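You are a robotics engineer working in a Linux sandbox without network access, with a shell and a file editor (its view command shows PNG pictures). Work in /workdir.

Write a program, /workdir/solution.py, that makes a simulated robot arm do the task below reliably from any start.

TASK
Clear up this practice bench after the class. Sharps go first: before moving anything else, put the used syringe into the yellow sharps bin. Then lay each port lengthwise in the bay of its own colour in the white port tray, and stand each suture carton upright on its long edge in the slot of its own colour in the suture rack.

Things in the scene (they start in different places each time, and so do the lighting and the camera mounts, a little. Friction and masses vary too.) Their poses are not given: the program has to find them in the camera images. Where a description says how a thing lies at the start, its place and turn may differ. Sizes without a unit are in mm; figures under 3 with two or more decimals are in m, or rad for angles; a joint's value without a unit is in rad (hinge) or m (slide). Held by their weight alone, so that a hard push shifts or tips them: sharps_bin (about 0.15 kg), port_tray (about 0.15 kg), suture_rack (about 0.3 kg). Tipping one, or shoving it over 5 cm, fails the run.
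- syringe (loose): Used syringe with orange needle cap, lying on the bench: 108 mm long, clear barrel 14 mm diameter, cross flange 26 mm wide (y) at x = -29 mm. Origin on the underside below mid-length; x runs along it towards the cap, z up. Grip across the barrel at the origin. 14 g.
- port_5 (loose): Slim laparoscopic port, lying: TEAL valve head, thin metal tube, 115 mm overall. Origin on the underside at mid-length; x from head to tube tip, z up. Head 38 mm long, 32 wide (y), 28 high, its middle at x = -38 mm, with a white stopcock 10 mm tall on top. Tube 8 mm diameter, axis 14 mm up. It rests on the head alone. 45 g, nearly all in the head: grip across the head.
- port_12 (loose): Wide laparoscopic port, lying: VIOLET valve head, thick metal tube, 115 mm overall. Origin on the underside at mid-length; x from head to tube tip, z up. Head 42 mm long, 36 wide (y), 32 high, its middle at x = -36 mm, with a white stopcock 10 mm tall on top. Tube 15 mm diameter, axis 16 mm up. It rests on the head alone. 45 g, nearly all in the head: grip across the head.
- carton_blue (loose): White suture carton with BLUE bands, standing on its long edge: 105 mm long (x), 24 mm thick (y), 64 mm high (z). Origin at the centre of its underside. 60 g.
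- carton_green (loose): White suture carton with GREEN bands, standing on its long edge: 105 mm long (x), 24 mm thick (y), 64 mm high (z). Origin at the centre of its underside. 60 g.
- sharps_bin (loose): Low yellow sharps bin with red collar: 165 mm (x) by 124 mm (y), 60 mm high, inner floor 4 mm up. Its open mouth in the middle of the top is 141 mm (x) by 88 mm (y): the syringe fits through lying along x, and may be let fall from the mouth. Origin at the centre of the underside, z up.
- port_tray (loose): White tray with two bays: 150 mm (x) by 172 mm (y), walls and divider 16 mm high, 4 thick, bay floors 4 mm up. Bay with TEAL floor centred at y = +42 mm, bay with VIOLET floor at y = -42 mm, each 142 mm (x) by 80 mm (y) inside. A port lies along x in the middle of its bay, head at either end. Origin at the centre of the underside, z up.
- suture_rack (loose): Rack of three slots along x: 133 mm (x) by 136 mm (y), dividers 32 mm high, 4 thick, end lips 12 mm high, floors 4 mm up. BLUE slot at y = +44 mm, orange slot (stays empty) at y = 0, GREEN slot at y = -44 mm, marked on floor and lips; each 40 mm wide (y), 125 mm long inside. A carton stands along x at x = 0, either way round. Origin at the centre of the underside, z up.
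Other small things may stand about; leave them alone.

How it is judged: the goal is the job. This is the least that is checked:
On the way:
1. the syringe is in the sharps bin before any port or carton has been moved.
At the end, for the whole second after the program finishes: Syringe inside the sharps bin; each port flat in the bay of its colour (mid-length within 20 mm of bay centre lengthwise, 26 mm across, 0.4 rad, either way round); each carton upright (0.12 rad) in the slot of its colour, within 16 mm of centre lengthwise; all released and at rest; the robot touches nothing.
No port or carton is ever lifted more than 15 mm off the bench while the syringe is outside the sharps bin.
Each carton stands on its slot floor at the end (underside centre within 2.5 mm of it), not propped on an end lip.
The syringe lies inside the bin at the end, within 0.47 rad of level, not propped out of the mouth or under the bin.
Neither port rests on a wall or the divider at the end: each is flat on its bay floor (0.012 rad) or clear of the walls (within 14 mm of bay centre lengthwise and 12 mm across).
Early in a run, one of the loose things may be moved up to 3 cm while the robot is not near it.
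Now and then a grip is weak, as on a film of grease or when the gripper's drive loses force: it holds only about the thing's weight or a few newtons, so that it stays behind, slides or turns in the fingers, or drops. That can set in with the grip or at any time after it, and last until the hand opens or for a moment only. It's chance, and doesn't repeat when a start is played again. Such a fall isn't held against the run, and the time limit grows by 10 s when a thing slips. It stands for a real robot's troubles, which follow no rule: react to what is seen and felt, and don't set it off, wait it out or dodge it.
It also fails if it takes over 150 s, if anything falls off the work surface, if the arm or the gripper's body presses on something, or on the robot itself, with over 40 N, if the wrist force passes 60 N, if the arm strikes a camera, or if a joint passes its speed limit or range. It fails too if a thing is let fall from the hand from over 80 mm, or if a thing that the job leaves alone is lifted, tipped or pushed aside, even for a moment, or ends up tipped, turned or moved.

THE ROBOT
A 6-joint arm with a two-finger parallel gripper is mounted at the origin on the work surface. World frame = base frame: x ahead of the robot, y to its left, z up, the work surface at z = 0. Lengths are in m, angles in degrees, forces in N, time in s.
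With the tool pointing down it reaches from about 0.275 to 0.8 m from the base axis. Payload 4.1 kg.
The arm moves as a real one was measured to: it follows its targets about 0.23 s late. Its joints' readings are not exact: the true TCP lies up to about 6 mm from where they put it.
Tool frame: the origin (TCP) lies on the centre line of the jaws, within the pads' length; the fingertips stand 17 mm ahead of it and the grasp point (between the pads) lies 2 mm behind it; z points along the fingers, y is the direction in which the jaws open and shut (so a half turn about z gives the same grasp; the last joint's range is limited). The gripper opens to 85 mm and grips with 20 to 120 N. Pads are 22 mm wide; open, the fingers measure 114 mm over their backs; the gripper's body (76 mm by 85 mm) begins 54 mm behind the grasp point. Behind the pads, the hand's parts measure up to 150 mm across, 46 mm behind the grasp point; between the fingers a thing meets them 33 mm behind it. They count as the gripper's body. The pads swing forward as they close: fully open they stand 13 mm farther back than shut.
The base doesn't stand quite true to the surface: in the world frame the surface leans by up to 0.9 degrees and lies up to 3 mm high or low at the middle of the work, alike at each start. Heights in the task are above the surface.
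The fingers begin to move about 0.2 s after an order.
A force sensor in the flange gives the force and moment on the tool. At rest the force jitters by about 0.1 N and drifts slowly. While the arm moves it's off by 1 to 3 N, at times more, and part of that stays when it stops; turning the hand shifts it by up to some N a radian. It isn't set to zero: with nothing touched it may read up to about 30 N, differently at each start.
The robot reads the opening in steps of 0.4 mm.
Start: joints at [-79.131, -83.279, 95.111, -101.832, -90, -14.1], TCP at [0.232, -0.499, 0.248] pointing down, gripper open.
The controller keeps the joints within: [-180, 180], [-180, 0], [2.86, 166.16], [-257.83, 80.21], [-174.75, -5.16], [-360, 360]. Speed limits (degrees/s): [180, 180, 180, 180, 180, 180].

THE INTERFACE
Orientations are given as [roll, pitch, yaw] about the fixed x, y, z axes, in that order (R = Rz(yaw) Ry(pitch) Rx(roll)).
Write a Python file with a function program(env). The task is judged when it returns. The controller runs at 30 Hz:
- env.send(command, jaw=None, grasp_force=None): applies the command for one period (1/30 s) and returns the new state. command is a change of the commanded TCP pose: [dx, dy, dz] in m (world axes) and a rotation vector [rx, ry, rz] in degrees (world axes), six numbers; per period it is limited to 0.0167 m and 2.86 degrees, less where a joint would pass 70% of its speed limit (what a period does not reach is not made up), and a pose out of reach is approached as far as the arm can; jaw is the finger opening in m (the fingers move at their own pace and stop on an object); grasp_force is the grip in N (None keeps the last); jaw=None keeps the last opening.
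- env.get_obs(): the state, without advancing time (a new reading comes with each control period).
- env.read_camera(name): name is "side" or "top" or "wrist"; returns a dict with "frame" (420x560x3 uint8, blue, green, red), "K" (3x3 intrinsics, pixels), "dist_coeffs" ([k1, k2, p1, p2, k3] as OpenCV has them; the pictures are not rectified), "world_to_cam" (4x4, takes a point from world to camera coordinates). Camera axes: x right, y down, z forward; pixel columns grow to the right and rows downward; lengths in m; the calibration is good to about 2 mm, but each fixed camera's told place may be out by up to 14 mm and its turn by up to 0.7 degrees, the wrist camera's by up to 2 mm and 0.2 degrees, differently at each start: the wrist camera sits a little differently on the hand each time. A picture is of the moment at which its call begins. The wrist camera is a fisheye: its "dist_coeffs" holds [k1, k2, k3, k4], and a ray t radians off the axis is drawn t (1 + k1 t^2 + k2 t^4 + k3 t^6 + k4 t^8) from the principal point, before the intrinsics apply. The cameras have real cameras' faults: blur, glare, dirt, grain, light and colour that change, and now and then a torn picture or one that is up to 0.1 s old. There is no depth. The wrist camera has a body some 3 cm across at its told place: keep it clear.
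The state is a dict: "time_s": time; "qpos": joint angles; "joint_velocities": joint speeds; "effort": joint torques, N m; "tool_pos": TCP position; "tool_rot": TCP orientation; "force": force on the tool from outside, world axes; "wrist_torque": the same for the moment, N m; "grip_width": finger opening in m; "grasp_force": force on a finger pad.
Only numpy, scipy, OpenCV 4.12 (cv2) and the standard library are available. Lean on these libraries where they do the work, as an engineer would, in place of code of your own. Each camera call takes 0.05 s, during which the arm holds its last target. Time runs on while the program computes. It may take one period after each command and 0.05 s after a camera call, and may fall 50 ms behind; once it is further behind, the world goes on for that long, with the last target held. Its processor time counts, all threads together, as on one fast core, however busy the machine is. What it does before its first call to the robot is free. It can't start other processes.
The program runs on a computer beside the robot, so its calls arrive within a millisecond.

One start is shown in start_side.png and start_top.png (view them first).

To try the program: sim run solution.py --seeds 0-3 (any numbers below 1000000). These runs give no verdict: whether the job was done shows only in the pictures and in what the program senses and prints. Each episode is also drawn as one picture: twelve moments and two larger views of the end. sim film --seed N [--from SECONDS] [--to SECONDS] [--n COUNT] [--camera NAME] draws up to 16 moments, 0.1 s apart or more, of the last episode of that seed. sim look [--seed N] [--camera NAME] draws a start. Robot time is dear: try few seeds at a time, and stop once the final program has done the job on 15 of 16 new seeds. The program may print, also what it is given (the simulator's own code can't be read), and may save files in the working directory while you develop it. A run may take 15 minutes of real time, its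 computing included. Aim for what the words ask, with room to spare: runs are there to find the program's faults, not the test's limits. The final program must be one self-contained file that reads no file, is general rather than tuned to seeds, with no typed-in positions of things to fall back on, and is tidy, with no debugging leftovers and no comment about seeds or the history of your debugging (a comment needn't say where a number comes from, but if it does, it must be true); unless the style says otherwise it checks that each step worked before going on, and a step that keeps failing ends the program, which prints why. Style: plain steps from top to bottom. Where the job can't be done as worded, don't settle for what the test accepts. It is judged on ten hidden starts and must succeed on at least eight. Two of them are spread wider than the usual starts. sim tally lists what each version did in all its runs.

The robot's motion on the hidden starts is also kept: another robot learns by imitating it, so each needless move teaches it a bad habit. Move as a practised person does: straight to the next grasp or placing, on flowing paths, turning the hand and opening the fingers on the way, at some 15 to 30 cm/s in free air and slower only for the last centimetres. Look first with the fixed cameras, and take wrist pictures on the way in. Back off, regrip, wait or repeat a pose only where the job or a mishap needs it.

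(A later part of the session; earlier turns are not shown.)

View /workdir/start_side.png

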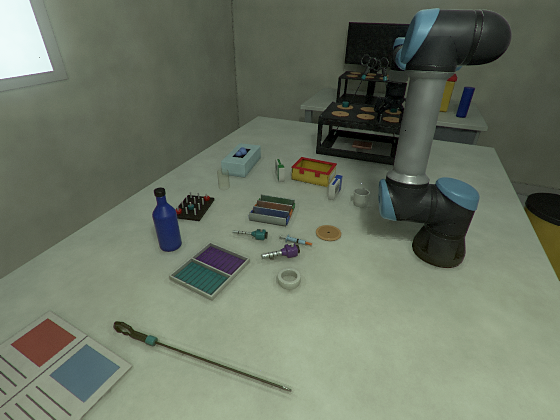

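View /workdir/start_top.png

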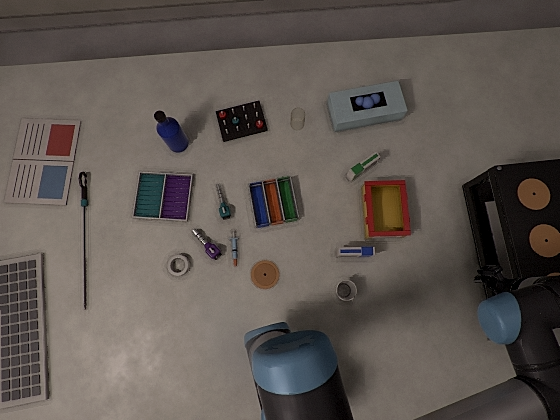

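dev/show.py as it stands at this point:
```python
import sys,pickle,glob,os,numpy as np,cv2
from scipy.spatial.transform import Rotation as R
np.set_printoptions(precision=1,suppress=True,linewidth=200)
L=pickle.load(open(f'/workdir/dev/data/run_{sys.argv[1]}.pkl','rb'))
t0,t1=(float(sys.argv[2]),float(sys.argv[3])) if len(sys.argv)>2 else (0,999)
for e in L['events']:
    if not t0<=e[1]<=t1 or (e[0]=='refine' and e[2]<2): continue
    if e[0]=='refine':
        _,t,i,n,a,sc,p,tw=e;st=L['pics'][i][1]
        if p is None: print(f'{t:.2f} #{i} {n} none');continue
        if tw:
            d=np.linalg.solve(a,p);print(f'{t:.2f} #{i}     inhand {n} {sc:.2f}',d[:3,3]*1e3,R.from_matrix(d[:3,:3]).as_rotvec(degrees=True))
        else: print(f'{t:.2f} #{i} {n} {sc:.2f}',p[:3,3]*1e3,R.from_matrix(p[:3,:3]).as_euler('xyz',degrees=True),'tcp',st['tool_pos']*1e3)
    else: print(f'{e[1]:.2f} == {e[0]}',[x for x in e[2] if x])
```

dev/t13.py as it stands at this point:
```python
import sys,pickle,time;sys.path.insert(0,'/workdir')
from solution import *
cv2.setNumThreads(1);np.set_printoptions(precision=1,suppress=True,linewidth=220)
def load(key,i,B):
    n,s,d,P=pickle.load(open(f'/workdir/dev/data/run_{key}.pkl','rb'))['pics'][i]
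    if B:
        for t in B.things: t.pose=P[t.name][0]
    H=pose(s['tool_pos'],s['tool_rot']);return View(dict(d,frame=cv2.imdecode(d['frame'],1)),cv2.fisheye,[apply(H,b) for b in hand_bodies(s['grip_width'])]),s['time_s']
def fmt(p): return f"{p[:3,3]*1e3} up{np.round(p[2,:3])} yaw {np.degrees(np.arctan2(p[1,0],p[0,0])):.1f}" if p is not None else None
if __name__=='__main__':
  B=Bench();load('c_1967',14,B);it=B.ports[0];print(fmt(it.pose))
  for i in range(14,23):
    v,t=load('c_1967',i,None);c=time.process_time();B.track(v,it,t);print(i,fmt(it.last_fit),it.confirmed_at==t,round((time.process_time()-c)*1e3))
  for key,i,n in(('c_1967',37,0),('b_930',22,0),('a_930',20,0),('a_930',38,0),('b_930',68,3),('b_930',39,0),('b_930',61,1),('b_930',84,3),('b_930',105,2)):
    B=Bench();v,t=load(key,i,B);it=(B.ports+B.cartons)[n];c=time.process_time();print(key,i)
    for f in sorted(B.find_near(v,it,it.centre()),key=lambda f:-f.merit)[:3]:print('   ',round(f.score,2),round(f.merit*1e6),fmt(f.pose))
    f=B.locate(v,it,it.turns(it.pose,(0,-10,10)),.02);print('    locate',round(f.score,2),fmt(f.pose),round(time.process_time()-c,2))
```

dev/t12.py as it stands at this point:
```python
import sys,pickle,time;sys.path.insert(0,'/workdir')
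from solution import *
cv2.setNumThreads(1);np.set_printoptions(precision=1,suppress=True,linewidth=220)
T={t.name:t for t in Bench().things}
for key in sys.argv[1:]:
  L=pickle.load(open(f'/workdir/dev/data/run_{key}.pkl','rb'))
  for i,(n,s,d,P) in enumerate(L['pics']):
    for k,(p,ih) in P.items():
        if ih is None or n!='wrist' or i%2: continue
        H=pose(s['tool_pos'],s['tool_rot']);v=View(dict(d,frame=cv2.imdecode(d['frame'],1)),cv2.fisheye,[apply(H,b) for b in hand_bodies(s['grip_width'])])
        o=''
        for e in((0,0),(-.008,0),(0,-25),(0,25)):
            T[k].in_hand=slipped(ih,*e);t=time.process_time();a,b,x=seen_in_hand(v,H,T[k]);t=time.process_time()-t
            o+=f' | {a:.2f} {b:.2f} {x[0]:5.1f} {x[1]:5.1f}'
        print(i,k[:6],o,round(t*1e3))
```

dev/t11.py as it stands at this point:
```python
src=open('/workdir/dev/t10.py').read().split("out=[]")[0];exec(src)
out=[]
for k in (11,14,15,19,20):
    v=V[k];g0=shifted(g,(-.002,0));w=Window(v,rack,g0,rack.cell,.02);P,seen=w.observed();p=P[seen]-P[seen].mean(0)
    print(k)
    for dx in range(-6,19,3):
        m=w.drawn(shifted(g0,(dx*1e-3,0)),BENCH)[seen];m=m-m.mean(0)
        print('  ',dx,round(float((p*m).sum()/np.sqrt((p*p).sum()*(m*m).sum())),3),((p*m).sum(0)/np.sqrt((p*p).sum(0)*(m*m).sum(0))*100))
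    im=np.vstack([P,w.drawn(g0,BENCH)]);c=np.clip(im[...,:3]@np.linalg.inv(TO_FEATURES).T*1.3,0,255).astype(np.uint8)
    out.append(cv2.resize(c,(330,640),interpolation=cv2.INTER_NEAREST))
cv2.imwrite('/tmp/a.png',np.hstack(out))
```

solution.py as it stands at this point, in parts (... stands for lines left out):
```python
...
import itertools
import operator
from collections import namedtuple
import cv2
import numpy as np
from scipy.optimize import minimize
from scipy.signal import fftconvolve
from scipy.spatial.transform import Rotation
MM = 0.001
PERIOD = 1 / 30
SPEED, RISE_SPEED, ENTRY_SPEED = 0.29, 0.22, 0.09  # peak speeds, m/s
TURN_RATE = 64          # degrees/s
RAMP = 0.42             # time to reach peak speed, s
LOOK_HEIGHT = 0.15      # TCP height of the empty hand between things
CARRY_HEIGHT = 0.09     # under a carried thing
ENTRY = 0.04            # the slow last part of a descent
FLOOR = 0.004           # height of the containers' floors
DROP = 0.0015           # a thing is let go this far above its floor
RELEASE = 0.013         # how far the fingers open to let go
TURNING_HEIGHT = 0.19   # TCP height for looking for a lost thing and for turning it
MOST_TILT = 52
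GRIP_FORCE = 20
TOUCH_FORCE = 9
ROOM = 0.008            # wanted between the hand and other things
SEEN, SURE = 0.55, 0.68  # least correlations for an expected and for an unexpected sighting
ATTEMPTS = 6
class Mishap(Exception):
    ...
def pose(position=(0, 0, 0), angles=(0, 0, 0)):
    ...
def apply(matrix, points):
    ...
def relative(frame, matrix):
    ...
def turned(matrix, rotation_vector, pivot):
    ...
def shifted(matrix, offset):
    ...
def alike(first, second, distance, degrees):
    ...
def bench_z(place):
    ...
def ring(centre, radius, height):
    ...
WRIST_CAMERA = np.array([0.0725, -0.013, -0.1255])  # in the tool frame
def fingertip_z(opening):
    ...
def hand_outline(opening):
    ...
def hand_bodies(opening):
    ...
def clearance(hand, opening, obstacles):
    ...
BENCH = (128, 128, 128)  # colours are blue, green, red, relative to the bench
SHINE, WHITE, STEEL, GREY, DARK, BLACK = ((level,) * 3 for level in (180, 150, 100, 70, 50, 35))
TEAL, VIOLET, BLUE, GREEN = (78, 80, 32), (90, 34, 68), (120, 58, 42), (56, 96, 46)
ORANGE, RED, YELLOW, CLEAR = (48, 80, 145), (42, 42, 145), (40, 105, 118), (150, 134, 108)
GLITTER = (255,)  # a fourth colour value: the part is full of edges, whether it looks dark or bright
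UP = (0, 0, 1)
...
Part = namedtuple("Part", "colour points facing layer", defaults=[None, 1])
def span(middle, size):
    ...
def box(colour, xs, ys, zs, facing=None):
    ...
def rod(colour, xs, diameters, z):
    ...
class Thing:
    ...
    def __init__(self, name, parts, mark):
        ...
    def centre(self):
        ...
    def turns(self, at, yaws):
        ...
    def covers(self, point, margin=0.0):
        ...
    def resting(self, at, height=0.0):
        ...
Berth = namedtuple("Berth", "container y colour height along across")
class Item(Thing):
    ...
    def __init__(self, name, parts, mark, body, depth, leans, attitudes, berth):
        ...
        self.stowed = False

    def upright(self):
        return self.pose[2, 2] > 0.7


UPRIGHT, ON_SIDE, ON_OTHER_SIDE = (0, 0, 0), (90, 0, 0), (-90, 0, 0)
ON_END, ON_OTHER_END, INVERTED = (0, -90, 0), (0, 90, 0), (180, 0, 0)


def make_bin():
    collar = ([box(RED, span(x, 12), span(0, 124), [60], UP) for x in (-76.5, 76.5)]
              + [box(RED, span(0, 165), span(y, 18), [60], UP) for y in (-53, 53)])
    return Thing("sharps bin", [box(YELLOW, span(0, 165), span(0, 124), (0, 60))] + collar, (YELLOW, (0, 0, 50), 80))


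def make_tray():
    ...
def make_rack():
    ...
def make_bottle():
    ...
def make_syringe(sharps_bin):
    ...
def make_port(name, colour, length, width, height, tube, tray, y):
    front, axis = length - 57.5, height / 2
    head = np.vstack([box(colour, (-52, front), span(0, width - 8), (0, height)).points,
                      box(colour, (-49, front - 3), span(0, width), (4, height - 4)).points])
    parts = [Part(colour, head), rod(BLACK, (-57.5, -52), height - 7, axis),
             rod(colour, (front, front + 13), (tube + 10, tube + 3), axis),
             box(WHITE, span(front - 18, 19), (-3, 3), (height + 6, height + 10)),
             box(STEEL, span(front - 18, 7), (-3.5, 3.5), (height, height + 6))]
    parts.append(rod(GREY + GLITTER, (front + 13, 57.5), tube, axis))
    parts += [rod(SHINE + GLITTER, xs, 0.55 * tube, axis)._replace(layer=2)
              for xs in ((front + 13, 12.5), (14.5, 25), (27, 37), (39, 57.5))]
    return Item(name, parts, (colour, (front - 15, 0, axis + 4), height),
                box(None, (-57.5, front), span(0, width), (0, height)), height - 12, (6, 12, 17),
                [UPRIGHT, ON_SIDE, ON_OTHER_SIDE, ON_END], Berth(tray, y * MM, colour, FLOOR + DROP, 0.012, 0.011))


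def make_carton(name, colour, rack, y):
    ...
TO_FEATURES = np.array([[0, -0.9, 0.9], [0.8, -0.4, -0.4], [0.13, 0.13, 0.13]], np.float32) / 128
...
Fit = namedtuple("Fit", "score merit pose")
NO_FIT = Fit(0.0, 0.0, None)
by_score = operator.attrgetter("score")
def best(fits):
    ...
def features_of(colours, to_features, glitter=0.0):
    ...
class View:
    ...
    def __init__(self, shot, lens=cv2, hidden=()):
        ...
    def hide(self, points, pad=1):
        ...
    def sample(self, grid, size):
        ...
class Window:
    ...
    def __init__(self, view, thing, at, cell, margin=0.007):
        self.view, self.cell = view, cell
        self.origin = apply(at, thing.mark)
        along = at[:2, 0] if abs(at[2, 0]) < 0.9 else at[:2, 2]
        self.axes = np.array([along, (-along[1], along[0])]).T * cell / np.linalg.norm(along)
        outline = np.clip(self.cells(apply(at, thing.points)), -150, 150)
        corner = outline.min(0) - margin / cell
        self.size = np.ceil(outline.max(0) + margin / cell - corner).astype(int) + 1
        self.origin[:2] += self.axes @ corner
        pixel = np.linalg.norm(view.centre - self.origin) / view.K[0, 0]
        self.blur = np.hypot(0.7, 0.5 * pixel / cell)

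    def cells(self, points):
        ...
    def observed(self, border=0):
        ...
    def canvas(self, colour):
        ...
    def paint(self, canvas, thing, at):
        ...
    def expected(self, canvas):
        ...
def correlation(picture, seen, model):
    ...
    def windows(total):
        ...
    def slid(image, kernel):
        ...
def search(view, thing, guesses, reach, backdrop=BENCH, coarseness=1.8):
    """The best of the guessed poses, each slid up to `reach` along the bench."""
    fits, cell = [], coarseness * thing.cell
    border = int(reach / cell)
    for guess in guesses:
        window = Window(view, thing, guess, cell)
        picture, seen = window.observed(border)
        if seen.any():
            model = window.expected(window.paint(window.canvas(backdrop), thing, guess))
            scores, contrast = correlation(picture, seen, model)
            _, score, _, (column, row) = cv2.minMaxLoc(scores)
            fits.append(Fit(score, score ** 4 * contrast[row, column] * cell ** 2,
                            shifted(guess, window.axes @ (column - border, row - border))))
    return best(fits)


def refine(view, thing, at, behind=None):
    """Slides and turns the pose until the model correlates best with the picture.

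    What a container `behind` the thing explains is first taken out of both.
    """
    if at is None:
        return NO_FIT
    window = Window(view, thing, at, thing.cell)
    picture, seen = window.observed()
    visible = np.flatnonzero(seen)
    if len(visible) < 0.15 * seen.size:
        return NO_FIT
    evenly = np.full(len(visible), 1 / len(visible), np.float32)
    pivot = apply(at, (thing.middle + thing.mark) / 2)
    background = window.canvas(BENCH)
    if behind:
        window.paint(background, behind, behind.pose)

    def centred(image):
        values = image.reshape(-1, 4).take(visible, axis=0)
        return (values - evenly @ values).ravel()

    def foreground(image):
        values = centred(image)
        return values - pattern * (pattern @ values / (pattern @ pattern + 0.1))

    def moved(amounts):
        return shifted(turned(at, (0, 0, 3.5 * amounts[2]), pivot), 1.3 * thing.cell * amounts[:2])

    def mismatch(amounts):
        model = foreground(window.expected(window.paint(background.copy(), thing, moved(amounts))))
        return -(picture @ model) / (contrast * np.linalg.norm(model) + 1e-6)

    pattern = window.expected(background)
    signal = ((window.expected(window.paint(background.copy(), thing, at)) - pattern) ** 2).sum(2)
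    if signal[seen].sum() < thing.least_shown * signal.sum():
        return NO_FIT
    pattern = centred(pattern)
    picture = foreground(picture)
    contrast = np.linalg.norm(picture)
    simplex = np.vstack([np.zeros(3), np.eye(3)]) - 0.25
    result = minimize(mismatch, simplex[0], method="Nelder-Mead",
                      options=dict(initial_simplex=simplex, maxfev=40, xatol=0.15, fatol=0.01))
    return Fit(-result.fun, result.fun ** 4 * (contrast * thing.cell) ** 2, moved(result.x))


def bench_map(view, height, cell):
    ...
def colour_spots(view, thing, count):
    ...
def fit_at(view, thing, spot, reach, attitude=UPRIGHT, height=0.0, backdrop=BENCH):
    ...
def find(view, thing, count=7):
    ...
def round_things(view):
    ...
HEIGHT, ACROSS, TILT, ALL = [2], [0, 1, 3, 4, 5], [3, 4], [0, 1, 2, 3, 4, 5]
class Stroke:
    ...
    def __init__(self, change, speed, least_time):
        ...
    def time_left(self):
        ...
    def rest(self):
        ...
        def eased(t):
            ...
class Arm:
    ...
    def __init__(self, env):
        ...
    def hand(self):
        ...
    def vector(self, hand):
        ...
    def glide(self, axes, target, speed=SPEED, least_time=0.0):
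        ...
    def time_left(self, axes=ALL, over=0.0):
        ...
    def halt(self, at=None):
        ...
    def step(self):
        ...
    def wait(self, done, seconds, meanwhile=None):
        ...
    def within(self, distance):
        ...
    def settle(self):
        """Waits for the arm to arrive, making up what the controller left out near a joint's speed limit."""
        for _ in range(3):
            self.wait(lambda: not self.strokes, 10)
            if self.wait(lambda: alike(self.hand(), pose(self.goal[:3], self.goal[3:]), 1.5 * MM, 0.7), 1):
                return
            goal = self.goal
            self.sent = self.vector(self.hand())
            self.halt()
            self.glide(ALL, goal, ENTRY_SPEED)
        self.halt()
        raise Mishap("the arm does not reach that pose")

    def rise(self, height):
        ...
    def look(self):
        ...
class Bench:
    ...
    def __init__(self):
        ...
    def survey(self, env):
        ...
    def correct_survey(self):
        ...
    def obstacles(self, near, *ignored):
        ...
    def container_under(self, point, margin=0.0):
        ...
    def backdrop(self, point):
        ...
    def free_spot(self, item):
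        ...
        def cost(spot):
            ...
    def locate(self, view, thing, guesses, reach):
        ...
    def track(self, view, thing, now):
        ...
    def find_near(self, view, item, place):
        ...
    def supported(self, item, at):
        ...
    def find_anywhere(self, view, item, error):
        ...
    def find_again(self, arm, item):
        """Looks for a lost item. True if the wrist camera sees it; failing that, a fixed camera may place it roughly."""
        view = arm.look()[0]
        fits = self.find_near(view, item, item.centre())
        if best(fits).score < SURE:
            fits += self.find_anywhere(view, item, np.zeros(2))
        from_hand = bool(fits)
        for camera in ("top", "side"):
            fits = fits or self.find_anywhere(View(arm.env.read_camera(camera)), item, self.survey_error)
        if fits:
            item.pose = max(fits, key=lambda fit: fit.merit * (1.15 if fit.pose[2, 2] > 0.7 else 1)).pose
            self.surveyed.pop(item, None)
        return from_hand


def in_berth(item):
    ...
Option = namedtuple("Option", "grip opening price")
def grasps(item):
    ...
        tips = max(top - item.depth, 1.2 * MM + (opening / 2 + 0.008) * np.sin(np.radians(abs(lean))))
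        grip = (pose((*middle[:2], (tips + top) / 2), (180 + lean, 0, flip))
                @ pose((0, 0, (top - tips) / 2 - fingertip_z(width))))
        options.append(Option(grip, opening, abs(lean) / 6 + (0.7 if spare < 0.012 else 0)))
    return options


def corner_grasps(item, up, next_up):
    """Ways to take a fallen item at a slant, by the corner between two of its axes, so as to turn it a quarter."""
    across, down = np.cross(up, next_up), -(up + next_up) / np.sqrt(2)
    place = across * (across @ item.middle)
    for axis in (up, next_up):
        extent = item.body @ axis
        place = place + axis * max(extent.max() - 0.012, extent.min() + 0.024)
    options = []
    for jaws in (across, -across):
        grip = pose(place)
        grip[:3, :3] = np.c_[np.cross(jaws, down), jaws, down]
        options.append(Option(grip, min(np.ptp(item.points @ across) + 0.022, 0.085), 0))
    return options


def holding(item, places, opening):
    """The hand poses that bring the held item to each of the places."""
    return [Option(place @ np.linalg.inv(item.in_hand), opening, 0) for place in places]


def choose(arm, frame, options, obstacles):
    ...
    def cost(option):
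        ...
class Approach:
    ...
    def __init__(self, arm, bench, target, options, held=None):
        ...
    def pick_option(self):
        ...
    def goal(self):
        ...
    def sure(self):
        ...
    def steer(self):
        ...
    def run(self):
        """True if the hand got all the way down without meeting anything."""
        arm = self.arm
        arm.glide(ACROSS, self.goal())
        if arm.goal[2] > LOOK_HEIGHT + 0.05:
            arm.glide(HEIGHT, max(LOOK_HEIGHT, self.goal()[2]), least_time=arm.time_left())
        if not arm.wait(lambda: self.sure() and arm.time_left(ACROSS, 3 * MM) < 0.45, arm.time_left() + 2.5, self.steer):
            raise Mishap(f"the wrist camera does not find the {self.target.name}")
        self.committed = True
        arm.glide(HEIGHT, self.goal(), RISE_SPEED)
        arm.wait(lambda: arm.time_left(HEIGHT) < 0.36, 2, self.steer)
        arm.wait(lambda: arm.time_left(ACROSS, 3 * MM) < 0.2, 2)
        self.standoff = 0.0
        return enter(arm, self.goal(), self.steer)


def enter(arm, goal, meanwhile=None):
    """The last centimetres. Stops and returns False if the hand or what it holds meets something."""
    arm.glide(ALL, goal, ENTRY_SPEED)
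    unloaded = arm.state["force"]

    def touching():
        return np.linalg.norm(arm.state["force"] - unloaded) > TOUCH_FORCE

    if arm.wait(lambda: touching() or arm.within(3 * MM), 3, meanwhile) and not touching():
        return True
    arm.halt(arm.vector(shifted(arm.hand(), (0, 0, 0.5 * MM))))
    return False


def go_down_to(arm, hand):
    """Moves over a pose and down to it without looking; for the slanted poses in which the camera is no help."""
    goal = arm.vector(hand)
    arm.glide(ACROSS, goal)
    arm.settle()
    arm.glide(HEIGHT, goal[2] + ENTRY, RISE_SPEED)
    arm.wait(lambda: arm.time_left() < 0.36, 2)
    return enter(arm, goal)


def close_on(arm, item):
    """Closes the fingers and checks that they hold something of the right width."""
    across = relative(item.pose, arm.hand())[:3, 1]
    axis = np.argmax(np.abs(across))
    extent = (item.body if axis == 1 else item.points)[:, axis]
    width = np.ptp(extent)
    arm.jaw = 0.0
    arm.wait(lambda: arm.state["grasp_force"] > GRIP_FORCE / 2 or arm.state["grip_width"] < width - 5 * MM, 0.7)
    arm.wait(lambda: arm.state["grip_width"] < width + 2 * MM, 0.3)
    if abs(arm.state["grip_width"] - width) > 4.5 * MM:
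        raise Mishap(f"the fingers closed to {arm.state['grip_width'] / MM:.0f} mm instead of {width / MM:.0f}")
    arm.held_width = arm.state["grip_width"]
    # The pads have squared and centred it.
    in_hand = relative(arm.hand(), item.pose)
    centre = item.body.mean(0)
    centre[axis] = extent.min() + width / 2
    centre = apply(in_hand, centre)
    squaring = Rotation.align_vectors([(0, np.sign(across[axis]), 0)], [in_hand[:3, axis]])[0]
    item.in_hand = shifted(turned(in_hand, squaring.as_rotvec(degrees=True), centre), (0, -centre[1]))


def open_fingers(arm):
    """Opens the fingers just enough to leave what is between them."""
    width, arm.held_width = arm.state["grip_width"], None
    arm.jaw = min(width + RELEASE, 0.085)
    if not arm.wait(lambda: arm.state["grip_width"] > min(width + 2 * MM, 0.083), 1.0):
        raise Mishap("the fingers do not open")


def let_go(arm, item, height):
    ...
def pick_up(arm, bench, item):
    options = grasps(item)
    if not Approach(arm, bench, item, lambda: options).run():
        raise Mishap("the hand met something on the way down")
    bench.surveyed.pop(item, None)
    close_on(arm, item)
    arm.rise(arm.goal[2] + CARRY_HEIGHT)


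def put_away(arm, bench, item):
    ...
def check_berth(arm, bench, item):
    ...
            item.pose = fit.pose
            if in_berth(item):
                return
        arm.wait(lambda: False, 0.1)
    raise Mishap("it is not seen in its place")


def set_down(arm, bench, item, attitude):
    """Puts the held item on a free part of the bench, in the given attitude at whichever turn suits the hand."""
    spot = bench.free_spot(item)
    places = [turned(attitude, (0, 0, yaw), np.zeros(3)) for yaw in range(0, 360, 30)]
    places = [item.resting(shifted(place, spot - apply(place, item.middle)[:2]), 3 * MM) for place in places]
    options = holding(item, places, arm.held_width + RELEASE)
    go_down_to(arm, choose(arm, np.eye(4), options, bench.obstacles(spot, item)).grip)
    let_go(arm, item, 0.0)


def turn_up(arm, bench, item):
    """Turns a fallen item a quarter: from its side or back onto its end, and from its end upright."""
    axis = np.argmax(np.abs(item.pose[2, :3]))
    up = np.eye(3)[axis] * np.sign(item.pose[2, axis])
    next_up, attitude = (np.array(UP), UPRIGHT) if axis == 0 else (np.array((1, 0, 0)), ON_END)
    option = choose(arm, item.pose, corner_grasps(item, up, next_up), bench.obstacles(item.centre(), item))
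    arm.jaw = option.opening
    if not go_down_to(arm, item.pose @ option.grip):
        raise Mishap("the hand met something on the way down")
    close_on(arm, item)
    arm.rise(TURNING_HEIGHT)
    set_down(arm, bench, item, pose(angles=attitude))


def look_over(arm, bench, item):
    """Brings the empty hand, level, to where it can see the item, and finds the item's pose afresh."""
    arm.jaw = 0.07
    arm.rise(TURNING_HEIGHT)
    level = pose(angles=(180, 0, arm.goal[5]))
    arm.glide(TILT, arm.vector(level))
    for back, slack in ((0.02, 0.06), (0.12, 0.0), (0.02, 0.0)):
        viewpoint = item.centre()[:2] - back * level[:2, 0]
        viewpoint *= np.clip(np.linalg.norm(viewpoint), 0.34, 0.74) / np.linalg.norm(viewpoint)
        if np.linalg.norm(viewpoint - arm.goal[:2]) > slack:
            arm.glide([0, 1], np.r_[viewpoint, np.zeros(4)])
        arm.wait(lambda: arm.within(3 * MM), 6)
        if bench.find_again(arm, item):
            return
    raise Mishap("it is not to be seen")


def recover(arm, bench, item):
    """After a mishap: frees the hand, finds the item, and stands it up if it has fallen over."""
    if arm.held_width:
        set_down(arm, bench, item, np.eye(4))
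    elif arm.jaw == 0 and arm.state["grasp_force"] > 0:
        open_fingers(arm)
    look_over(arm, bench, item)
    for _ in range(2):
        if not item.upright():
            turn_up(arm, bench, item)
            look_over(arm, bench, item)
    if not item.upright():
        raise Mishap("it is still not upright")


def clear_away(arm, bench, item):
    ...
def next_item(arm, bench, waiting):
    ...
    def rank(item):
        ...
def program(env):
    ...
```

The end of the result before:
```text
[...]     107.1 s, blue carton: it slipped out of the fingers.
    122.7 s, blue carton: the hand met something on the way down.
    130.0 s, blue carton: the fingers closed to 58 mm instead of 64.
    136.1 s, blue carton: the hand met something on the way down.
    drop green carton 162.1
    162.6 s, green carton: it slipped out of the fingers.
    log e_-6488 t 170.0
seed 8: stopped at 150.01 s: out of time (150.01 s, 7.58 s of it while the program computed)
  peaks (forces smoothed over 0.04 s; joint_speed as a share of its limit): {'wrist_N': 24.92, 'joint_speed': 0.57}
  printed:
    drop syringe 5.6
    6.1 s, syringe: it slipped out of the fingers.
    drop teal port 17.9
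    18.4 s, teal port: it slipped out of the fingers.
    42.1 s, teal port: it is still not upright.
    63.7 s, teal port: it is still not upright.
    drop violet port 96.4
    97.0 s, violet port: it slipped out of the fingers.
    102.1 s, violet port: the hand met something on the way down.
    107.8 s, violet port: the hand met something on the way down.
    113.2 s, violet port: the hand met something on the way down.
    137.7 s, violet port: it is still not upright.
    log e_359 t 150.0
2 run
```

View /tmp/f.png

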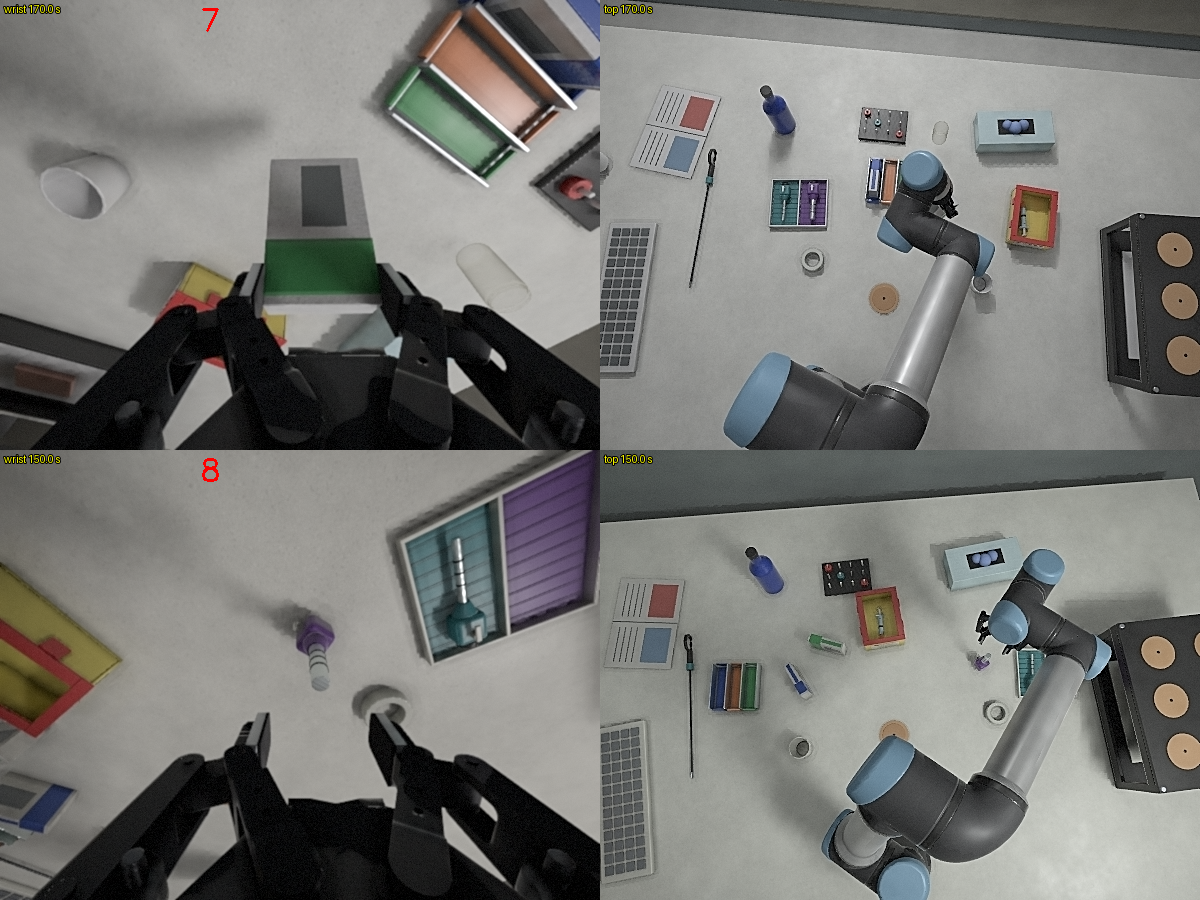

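```bash
cd /workdir; cat > dev/looks.py <<'E'
import sys,pickle;sys.path.insert(0,'/workdir')
from solution import *
out=[];T={t.name:t for t in Bench().things}
for key in sys.argv[1:]:
  L=pickle.load(open(f'/workdir/dev/data/run_{key}.pkl','rb'));last=None
  for e in L['events']:
    if e[0]=='refine': last=e[2]
    if e[0]=='look_over':
        name=e[2][2];ev=[x for x in L['events'] if x[0]=='refine' and x[2]==last and x[6] is not None]
        n,st,d,_=L['pics'][last];im=cv2.imdecode(d['frame'],1);im=np.clip(im*(150/np.median(im[:250])),0,255).astype(np.uint8)
        p=L['pics'][last+1][3][name][0] if last+1<len(L['pics']) else None
        ev.sort(key=lambda x:-x[5]);p=ev[0][6]
        px=cv2.fisheye.projectPoints(apply(d['world_to_cam']@p,T[name].middle)[None,None],np.zeros(3),np.zeros(3),d['K'],np.array(d['dist_coeffs']))[0].ravel()
        im=cv2.resize(cv2.getRectSubPix(im,(170,170),tuple(px)),(300,300),interpolation=cv2.INTER_CUBIC)
        cv2.putText(im,f"{key} #{last} {e[1]:.0f}s",(3,14),0,.45,(0,0,255))
        for k,x in enumerate(ev[:3]):
            u=x[6][2,:3];a=np.argmax(abs(u));cv2.putText(im,f"{'+-'[int(u[a]<0)]}{'xyz'[a]} {x[5]:.2f}",(3,30+15*k),0,.45,(0,0,255))
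        out.append(im)
while len(out)%6: out.append(0*out[0])
cv2.imwrite('/tmp/a.png',np.vstack([np.hstack(out[i:i+6]) for i in range(0,len(out),6)]))
E
python3 dev/looks.py e_-6488 e_359; python3 dev/show.py e_-6488 2>/dev/null| grep == | tr '\n' ';' | sed "s/ == / /g;s/\[\]//g"
```

View /tmp/a.png

```text
4.43 enter ;4.80 close_on ['syringe'];7.20 look_over ['syringe'];9.95 enter ;10.32 close_on ['syringe'];13.27 enter ;14.00 let_go ['syringe'];14.00 check_berth ['syringe'];17.50 enter ;17.87 close_on ['violet port'];20.77 look_over ['violet port'];24.13 enter ;24.53 close_on ['violet port'];29.00 enter ;29.83 let_go ['violet port'];29.83 set_down ['violet port'];29.83 turn_up ['violet port'];31.20 look_over ['violet port'];36.19 enter ;36.56 close_on ['violet port'];41.02 enter ;41.89 let_go ['violet port'];41.89 set_down ['violet port'];41.89 turn_up ['violet port'];43.26 look_over ['violet port'];45.70 enter ;46.07 close_on ['violet port'];48.98 enter ;49.82 let_go ['violet port'];49.82 check_berth ['violet port'];52.08 enter ;52.38 close_on ['teal port'];54.73 look_over ['teal port'];58.43 enter ;58.83 close_on ['teal port'];63.33 enter ;64.20 let_go ['teal port'];64.20 set_down ['teal port'];64.20 turn_up ['teal port'];65.57 look_over ['teal port'];69.93 enter ;70.30 close_on ['teal port'];75.53 enter ;76.40 let_go ['teal port'];76.40 set_down ['teal port'];76.40 turn_up ['teal port'];77.77 look_over ['teal port'];77.77 look_over ['teal port'];82.58 enter ;82.97 close_on ['teal port'];87.04 enter ;87.71 let_go ['teal port'];87.71 set_down ['teal port'];87.71 turn_up ['teal port'];89.01 look_over ['teal port'];93.11 enter ;95.31 look_over ['teal port'];98.03 enter ;98.39 close_on ['teal port'];101.64 enter ;102.47 let_go ['teal port'];102.47 check_berth ['teal port'];105.39 enter ;105.72 close_on ['blue carton'];108.39 look_over ['blue carton'];112.42 enter ;112.79 close_on ['blue carton'];116.96 enter ;117.56 let_go ['blue carton'];117.56 set_down ['blue carton'];117.56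 turn_up ['blue carton'];118.83 look_over ['blue carton'];122.72 enter ;124.62 look_over ['blue carton'];129.62 enter ;131.99 look_over ['blue carton'];136.10 enter ;138.00 look_over ['blue carton'];143.32 enter ;143.69 close_on ['blue carton'];147.76 enter ;148.49 let_go ['blue carton'];148.49 set_down ['blue carton'];148.49 turn_up ['blue carton'];149.86 look_over ['blue carton'];152.58 enter ;152.95 close_on ['blue carton'];156.12 enter ;156.85 let_go ['blue carton'];156.85 check_berth ['blue carton'];160.65 enter ;161.02 close_on ['green carton'];163.53 look_over ['green carton'];167.39 enter ;167.76 close_on ['green carton'];
```

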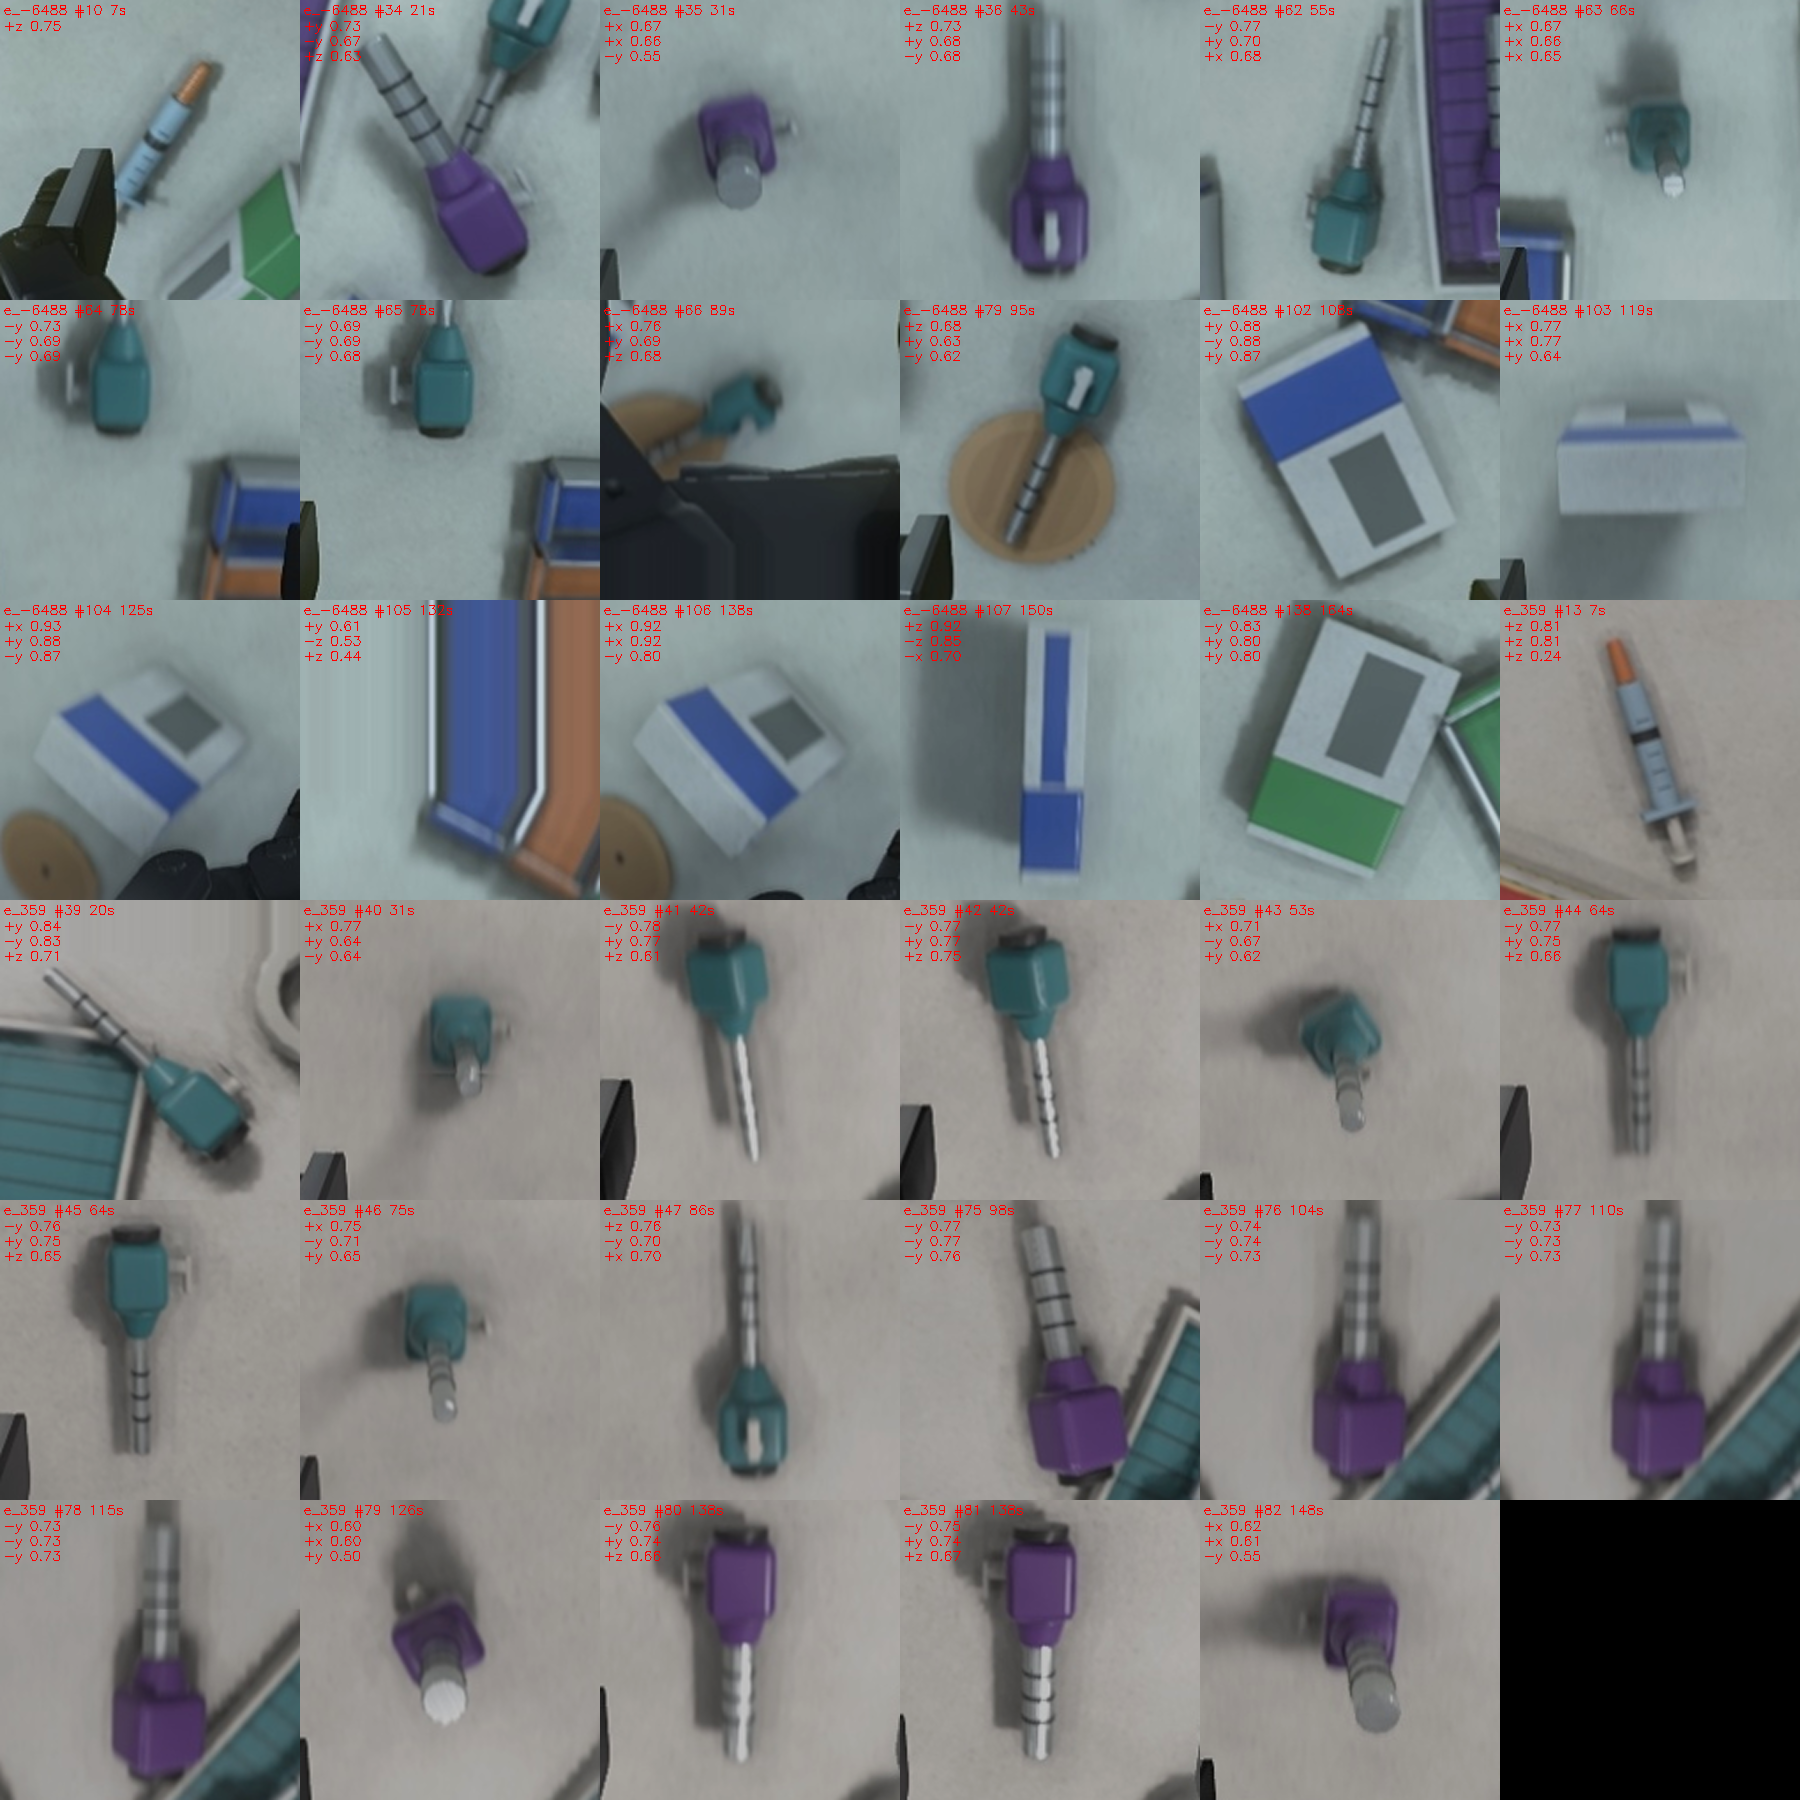

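```bash
cd /workdir; python3 - <<'E'
exec(open('dev/ed.py').read())
rep("ON_END, ON_OTHER_END, INVERTED = (0, -90, 0), (0, 90, 0), (180, 0, 0)\n","ON_END, ON_OTHER_END, INVERTED = (0, -90, 0), (0, 90, 0), (180, 0, 0)\nON_STOPCOCK = (146, 0, 0), (-146, 0, 0)\n")
rep("[UPRIGHT, ON_SIDE, ON_OTHER_SIDE, ON_END], Berth","[UPRIGHT, ON_SIDE, ON_OTHER_SIDE, ON_END, *ON_STOPCOCK],\n                Berth")
rep("box(WHITE, span(front - 18, 19)","box(WHITE + GLITTER, span(front - 18, 19)")
rep("box(STEEL, span(front - 18, 7)","box(STEEL + GLITTER, span(front - 18, 7)")
rep("        pixel = np.linalg.norm(view.centre","        self.cell_angle = cell / (view.centre[2] - self.origin[2])\n        pixel = np.linalg.norm(view.centre")
rep("contrast[row, column] * cell ** 2","contrast[row, column] * window.cell_angle ** 2")
rep("(contrast * thing.cell) ** 2","(contrast * window.cell_angle) ** 2")
rep("            item.pose = max(fits, key=lambda fit: fit.merit * (1.15 if fit.pose[2, 2] > 0.7 else 1)).pose\n",
"            item.pose = max(fits, key=lambda fit: fit.merit * (1.15 if fit.pose[2] @ item.pose[2] > 0.9 else 1)).pose\n".replace("fit.pose[2] @ item.pose[2]","fit.pose[2, :3] @ item.pose[2, :3]"))
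between("def corner_grasps","def holding",'''def fallen_grasps(item):
    """Ways to take a fallen item: slanted at a corner, to turn it a quarter, or from above, only to move it."""
    up = item.pose[2, :3]
    on_end = abs(up[0]) > 0.7
    options = []
    for side in ([UP] if on_end else [(1, 0, 0), (-1, 0, 0)] if ON_OTHER_END in item.attitudes else [(1, 0, 0)]):
        side = np.array(side) - up * (up @ side)
        side /= np.linalg.norm(side)
        across = np.cross(up, side)
        heights, lengths, widths = item.body @ up, item.body @ side, item.points @ across
        middle = across * (widths.min() + widths.max()) / 2
        corner = sum(axis * max(extent.max() - 0.012, extent.min() + 0.024)
                     for axis, extent in ((up, heights), (side, lengths)))
        centre = side * lengths.mean() + up * (heights.max() + 0.002)
        for (place, down, price), jaws, spare in itertools.product(
                ((corner, -(up + side) / np.sqrt(2), 0), (centre, -up, 4)), (across, -across), (0.024, 0.012)):
            grip = pose(middle + place)
            grip[:3, :3] = np.c_[np.cross(jaws, down), jaws, down]
            options.append(Option(grip, min(np.ptp(widths) + spare, 0.085), price + (2 if spare < 0.02 else 0)))
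    return options


''')
between("def close_on","def open_fingers",'''def close_on(arm, item, tolerance):
    """Closes the fingers and checks that they hold something of the right width."""
    in_hand = relative(arm.hand(), item.pose)
    axis = np.argmax(np.abs(in_hand[1, :3]))
    if abs(in_hand[1, axis]) > 0.9:  # The pads will square it.
        squaring = Rotation.align_vectors([(0, np.sign(in_hand[1, axis]), 0)], [in_hand[:3, axis]])[0]
        in_hand = turned(in_hand, squaring.as_rotvec(degrees=True), apply(in_hand, item.body.mean(0)))
    across = apply(in_hand, item.body if item.upright() else item.points)[:, 1]
    width = np.ptp(across)
    arm.jaw = 0.0
    arm.wait(lambda: arm.state["grasp_force"] > GRIP_FORCE / 2 or arm.state["grip_width"] < width - tolerance, 0.7)
    arm.wait(lambda: arm.state["grip_width"] < width + tolerance / 2, 0.3)
    if abs(arm.state["grip_width"] - width) > tolerance:
        raise Mishap(f"the fingers closed to {arm.state['grip_width'] / MM:.0f} mm instead of {width / MM:.0f}")
    arm.held_width = arm.state["grip_width"]
    item.in_hand = shifted(in_hand, (0, -across.min() - width / 2))


''')
rep("    close_on(arm, item)\n    arm.rise(arm.goal[2]","    close_on(arm, item, 4.5 * MM)\n    arm.rise(arm.goal[2]")
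between("def turn_up","def look_over",'''def turn_up(arm, bench, item):
    """One step towards upright: from its side onto its end, from its end upright, or first into the open."""
    option = choose(arm, item.pose, fallen_grasps(item), bench.obstacles(item.centre(), item))
    next_up = -np.sqrt(2) * option.grip[:3, 2] - item.pose[2, :3]
    arm.jaw = option.opening
    if not go_down_to(arm, item.pose @ option.grip):
        raise Mishap("the hand met something on the way down")
    close_on(arm, item, 12 * MM)
    arm.rise(TURNING_HEIGHT)
    set_down(arm, bench, item, next_up)


''')
between("def set_down","    places = [turned(attitude",'''def set_down(arm, bench, item, up):
    """Puts the held item on a free part of the bench, with the side that is nearest to `up` on top."""
    spot = bench.free_spot(item)
    attitude = max((pose(angles=angles) for angles in item.attitudes), key=lambda attitude: attitude[2, :3] @ up)
''')
rep("        set_down(arm, bench, item, np.eye(4))","        set_down(arm, bench, item, (arm.hand() @ item.in_hand)[2, :3])")
rep('''    """Brings the empty hand, level, to where it can see the item, and finds the item's pose afresh."""
''','''    """Finds the item's pose afresh from the level, empty hand. A fallen item is viewed from its top side."""
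''')
rep("viewpoint = item.centre()[:2] - back * level[:2, 0]","viewpoint = item.centre()[:2] + 0.12 * item.pose[:2, 2] - back * level[:2, 0]")
rep("    for _ in range(2):\n        if not item.upright():","    for _ in range(3):\n        if not item.upright():")
rep("def enter(arm, goal, meanwhile=None):","def enter(arm, goal, speed, meanwhile=None):")
rep("    arm.glide(ALL, goal, ENTRY_SPEED)\n    unloaded","    arm.glide(ALL, goal, speed)\n    unloaded")
rep("enter(arm, self.goal(), self.steer)","enter(arm, self.goal(), ENTRY_SPEED, self.steer)")
rep("return enter(arm, goal)","return enter(arm, goal, ENTRY_SPEED / 2)")
save()
E
cat > dev/t14.py <<'E'
from t13 import *
for key,ids in(('e_-6488',[(34,0),(35,0),(36,0),(62,1),(63,1),(65,1),(79,1),(102,2),(103,2),(104,2),(106,2),(138,3)]),('e_359',[(39,1),(40,1),(42,1),(43,1),(45,1),(46,1),(47,1),(75,0),(77,0),(79,0),(81,0),(82,0)])):
  for i,n in ids:
    B=Bench();v,t=load(key,i,B);it=(B.ports+B.cartons)[n];c=time.process_time()
    F=sorted(B.find_near(v,it,it.centre()),key=lambda f:-f.merit)[:3]
    print(key,i,' | '.join(f"{f.score:.2f} {f.merit*1e5:.0f} up{np.round(f.pose[2,:3],1)} z{np.round(f.pose[:2,2],1)}" for f in F),round(time.process_time()-c,1))
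E
cd dev; OMP_NUM_THREADS=1 python3 t14.py
```

```text
e_-6488 34 0.73 41 up[0. 1. 0.] z[ 0.8 -0.6] | 0.69 32 up[ 0.   0.6 -0.8] z[ 0.4 -0.4] | 0.69 31 up[ 0.  -0.6 -0.8] z[-0.4  0.4] 1.8
e_-6488 35 0.67 12 up[1. 0. 0.] z[ 1.  -0.3] | 0.55 8 up[ 0. -1.  0.] z[0.2 1. ] | 0.55 7 up[0. 1. 0.] z[0.3 1. ] 1.3
e_-6488 36 0.73 33 up[0. 0. 1.] z[0. 0.] | 0.67 27 up[0. 1. 0.] z[0.5 0.9] | 0.67 26 up[ 0. -1.  0.] z[-0.5 -0.9] 1.3
e_-6488 62 0.76 44 up[ 0. -1.  0.] z[-0.2 -1. ] | 0.70 36 up[0. 1. 0.] z[-0.3 -1. ] | 0.69 33 up[ 0.   0.6 -0.8] z[-0.3 -0.5] 4.2
e_-6488 63 0.60 12 up[ 0. -1.  0.] z[-0.3  1. ] | 0.60 12 up[0. 1. 0.] z[ 0.3 -1. ] | 0.66 10 up[1. 0. 0.] z[ 0. -1.] 4.8
e_-6488 65 0.67 27 up[0. 1. 0.] z[-1.  0.] | 0.68 27 up[ 0. -1.  0.] z[1. 0.] | 0.66 24 up[ 0.   0.6 -0.8] z[-0.6 -0. ] 3.0
e_-6488 79 0.68 47 up[0. 0. 1.] z[0. 0.] | 0.63 36 up[ 0.   0.6 -0.8] z[0.2 0.5] | 0.62 36 up[0. 1. 0.] z[0.4 0.9] 1.1
e_-6488 102 0.88 204 up[0. 1. 0.] z[ 0.7 -0.7] | 0.88 201 up[ 0. -1.  0.] z[-0.7  0.7] | 0.76 76 up[ 0.  0. -1.] z[-0.  0.] 3.0
e_-6488 103 0.64 60 up[0. 1. 0.] z[-0.9  0.3] | 0.77 16 up[1. 0. 0.] z[ 0.5 -0.9] 1.1
e_-6488 104 0.58 17 up[ 0.  0. -1.] z[-0.  0.] | 0.59 17 up[ 0.  0. -1.] z[-0.  0.] 3.5
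e_-6488 106 0.59 31 up[0. 1. 0.] z[-1. -0.] | 0.58 30 up[0. 1. 0.] z[-1. -0.] | 0.58 30 up[ 0. -1.  0.] z[ 1. -0.] 3.7
e_-6488 138 0.82 117 up[ 0. -1.  0.] z[0.8 0.6] | 0.80 86 up[0. 1. 0.] z[0.8 0.6] | 0.68 34 up[ 0.  0. -1.] z[0. 0.] 4.5
e_359 39 0.66 29 up[ 0. -1.  0.] z[-0.9  0.5] | 0.65 26 up[0. 1. 0.] z[ 0.9 -0.5] | 0.62 12 up[1. 0. 0.] z[-0.7  0.7] 3.0
e_359 40 0.77 18 up[1. 0. 0.] z[ 0.9 -0.5] | 0.64 14 up[0. 1. 0.] z[-0.5  0.9] | 0.63 14 up[ 0. -1.  0.] z[ 0.5 -0.9] 0.9
e_359 42 0.81 69 up[ 0.   0.6 -0.8] z[0.2 0.5] | 0.80 68 up[ 0.  -0.6 -0.8] z[-0.2 -0.5] | 0.77 57 up[0. 1. 0.] z[0.4 0.9] 1.0
e_359 43 0.70 20 up[1. 0. 0.] z[-0.1 -1. ] | 0.68 19 up[ 0.  -0.6 -0.8] z[-0.3 -0.5] | 0.66 18 up[ 0.   0.6 -0.8] z[0.4 0.4] 1.0
e_359 45 0.76 45 up[ 0. -1.  0.] z[-1. -0.] | 0.74 39 up[0. 1. 0.] z[1. 0.] | 0.71 34 up[ 0.  -0.6 -0.8] z[-0.6 -0. ] 1.1
e_359 46 0.76 26 up[1. 0. 0.] z[-1.  0.] | 0.71 24 up[ 0. -1.  0.] z[-1.  -0.1] | 0.68 20 up[ 0.   0.6 -0.8] z[0.5 0.1] 1.2
e_359 47 0.76 40 up[0. 0. 1.] z[0. 0.] | 0.70 30 up[ 0. -1.  0.] z[-0.  1.] | 0.68 28 up[0. 1. 0.] z[ 0. -1.] 1.1
e_359 75 0.79 63 up[ 0.  -0.6 -0.8] z[-0.3  0.5] | 0.78 60 up[ 0.   0.6 -0.8] z[ 0.3 -0.5] | 0.76 56 up[ 0. -1.  0.] z[-0.6  0.8] 3.1
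e_359 77 0.76 53 up[ 0.  -0.6 -0.8] z[-0.3  0.5] | 0.75 51 up[ 0.   0.6 -0.8] z[ 0.3 -0.5] | 0.73 46 up[ 0. -1.  0.] z[-0.6  0.8] 2.9
e_359 79 0.59 11 up[1. 0. 0.] z[ 0.9 -0.4] 1.0
e_359 81 0.75 53 up[ 0. -1.  0.] z[-0.5 -0.9] | 0.74 50 up[0. 1. 0.] z[0.5 0.9] | 0.70 41 up[ 0.  -0.6 -0.8] z[-0.2 -0.5] 1.0
e_359 82 0.61 14 up[1. 0. 0.] z[0.9 0.5] 1.0
```

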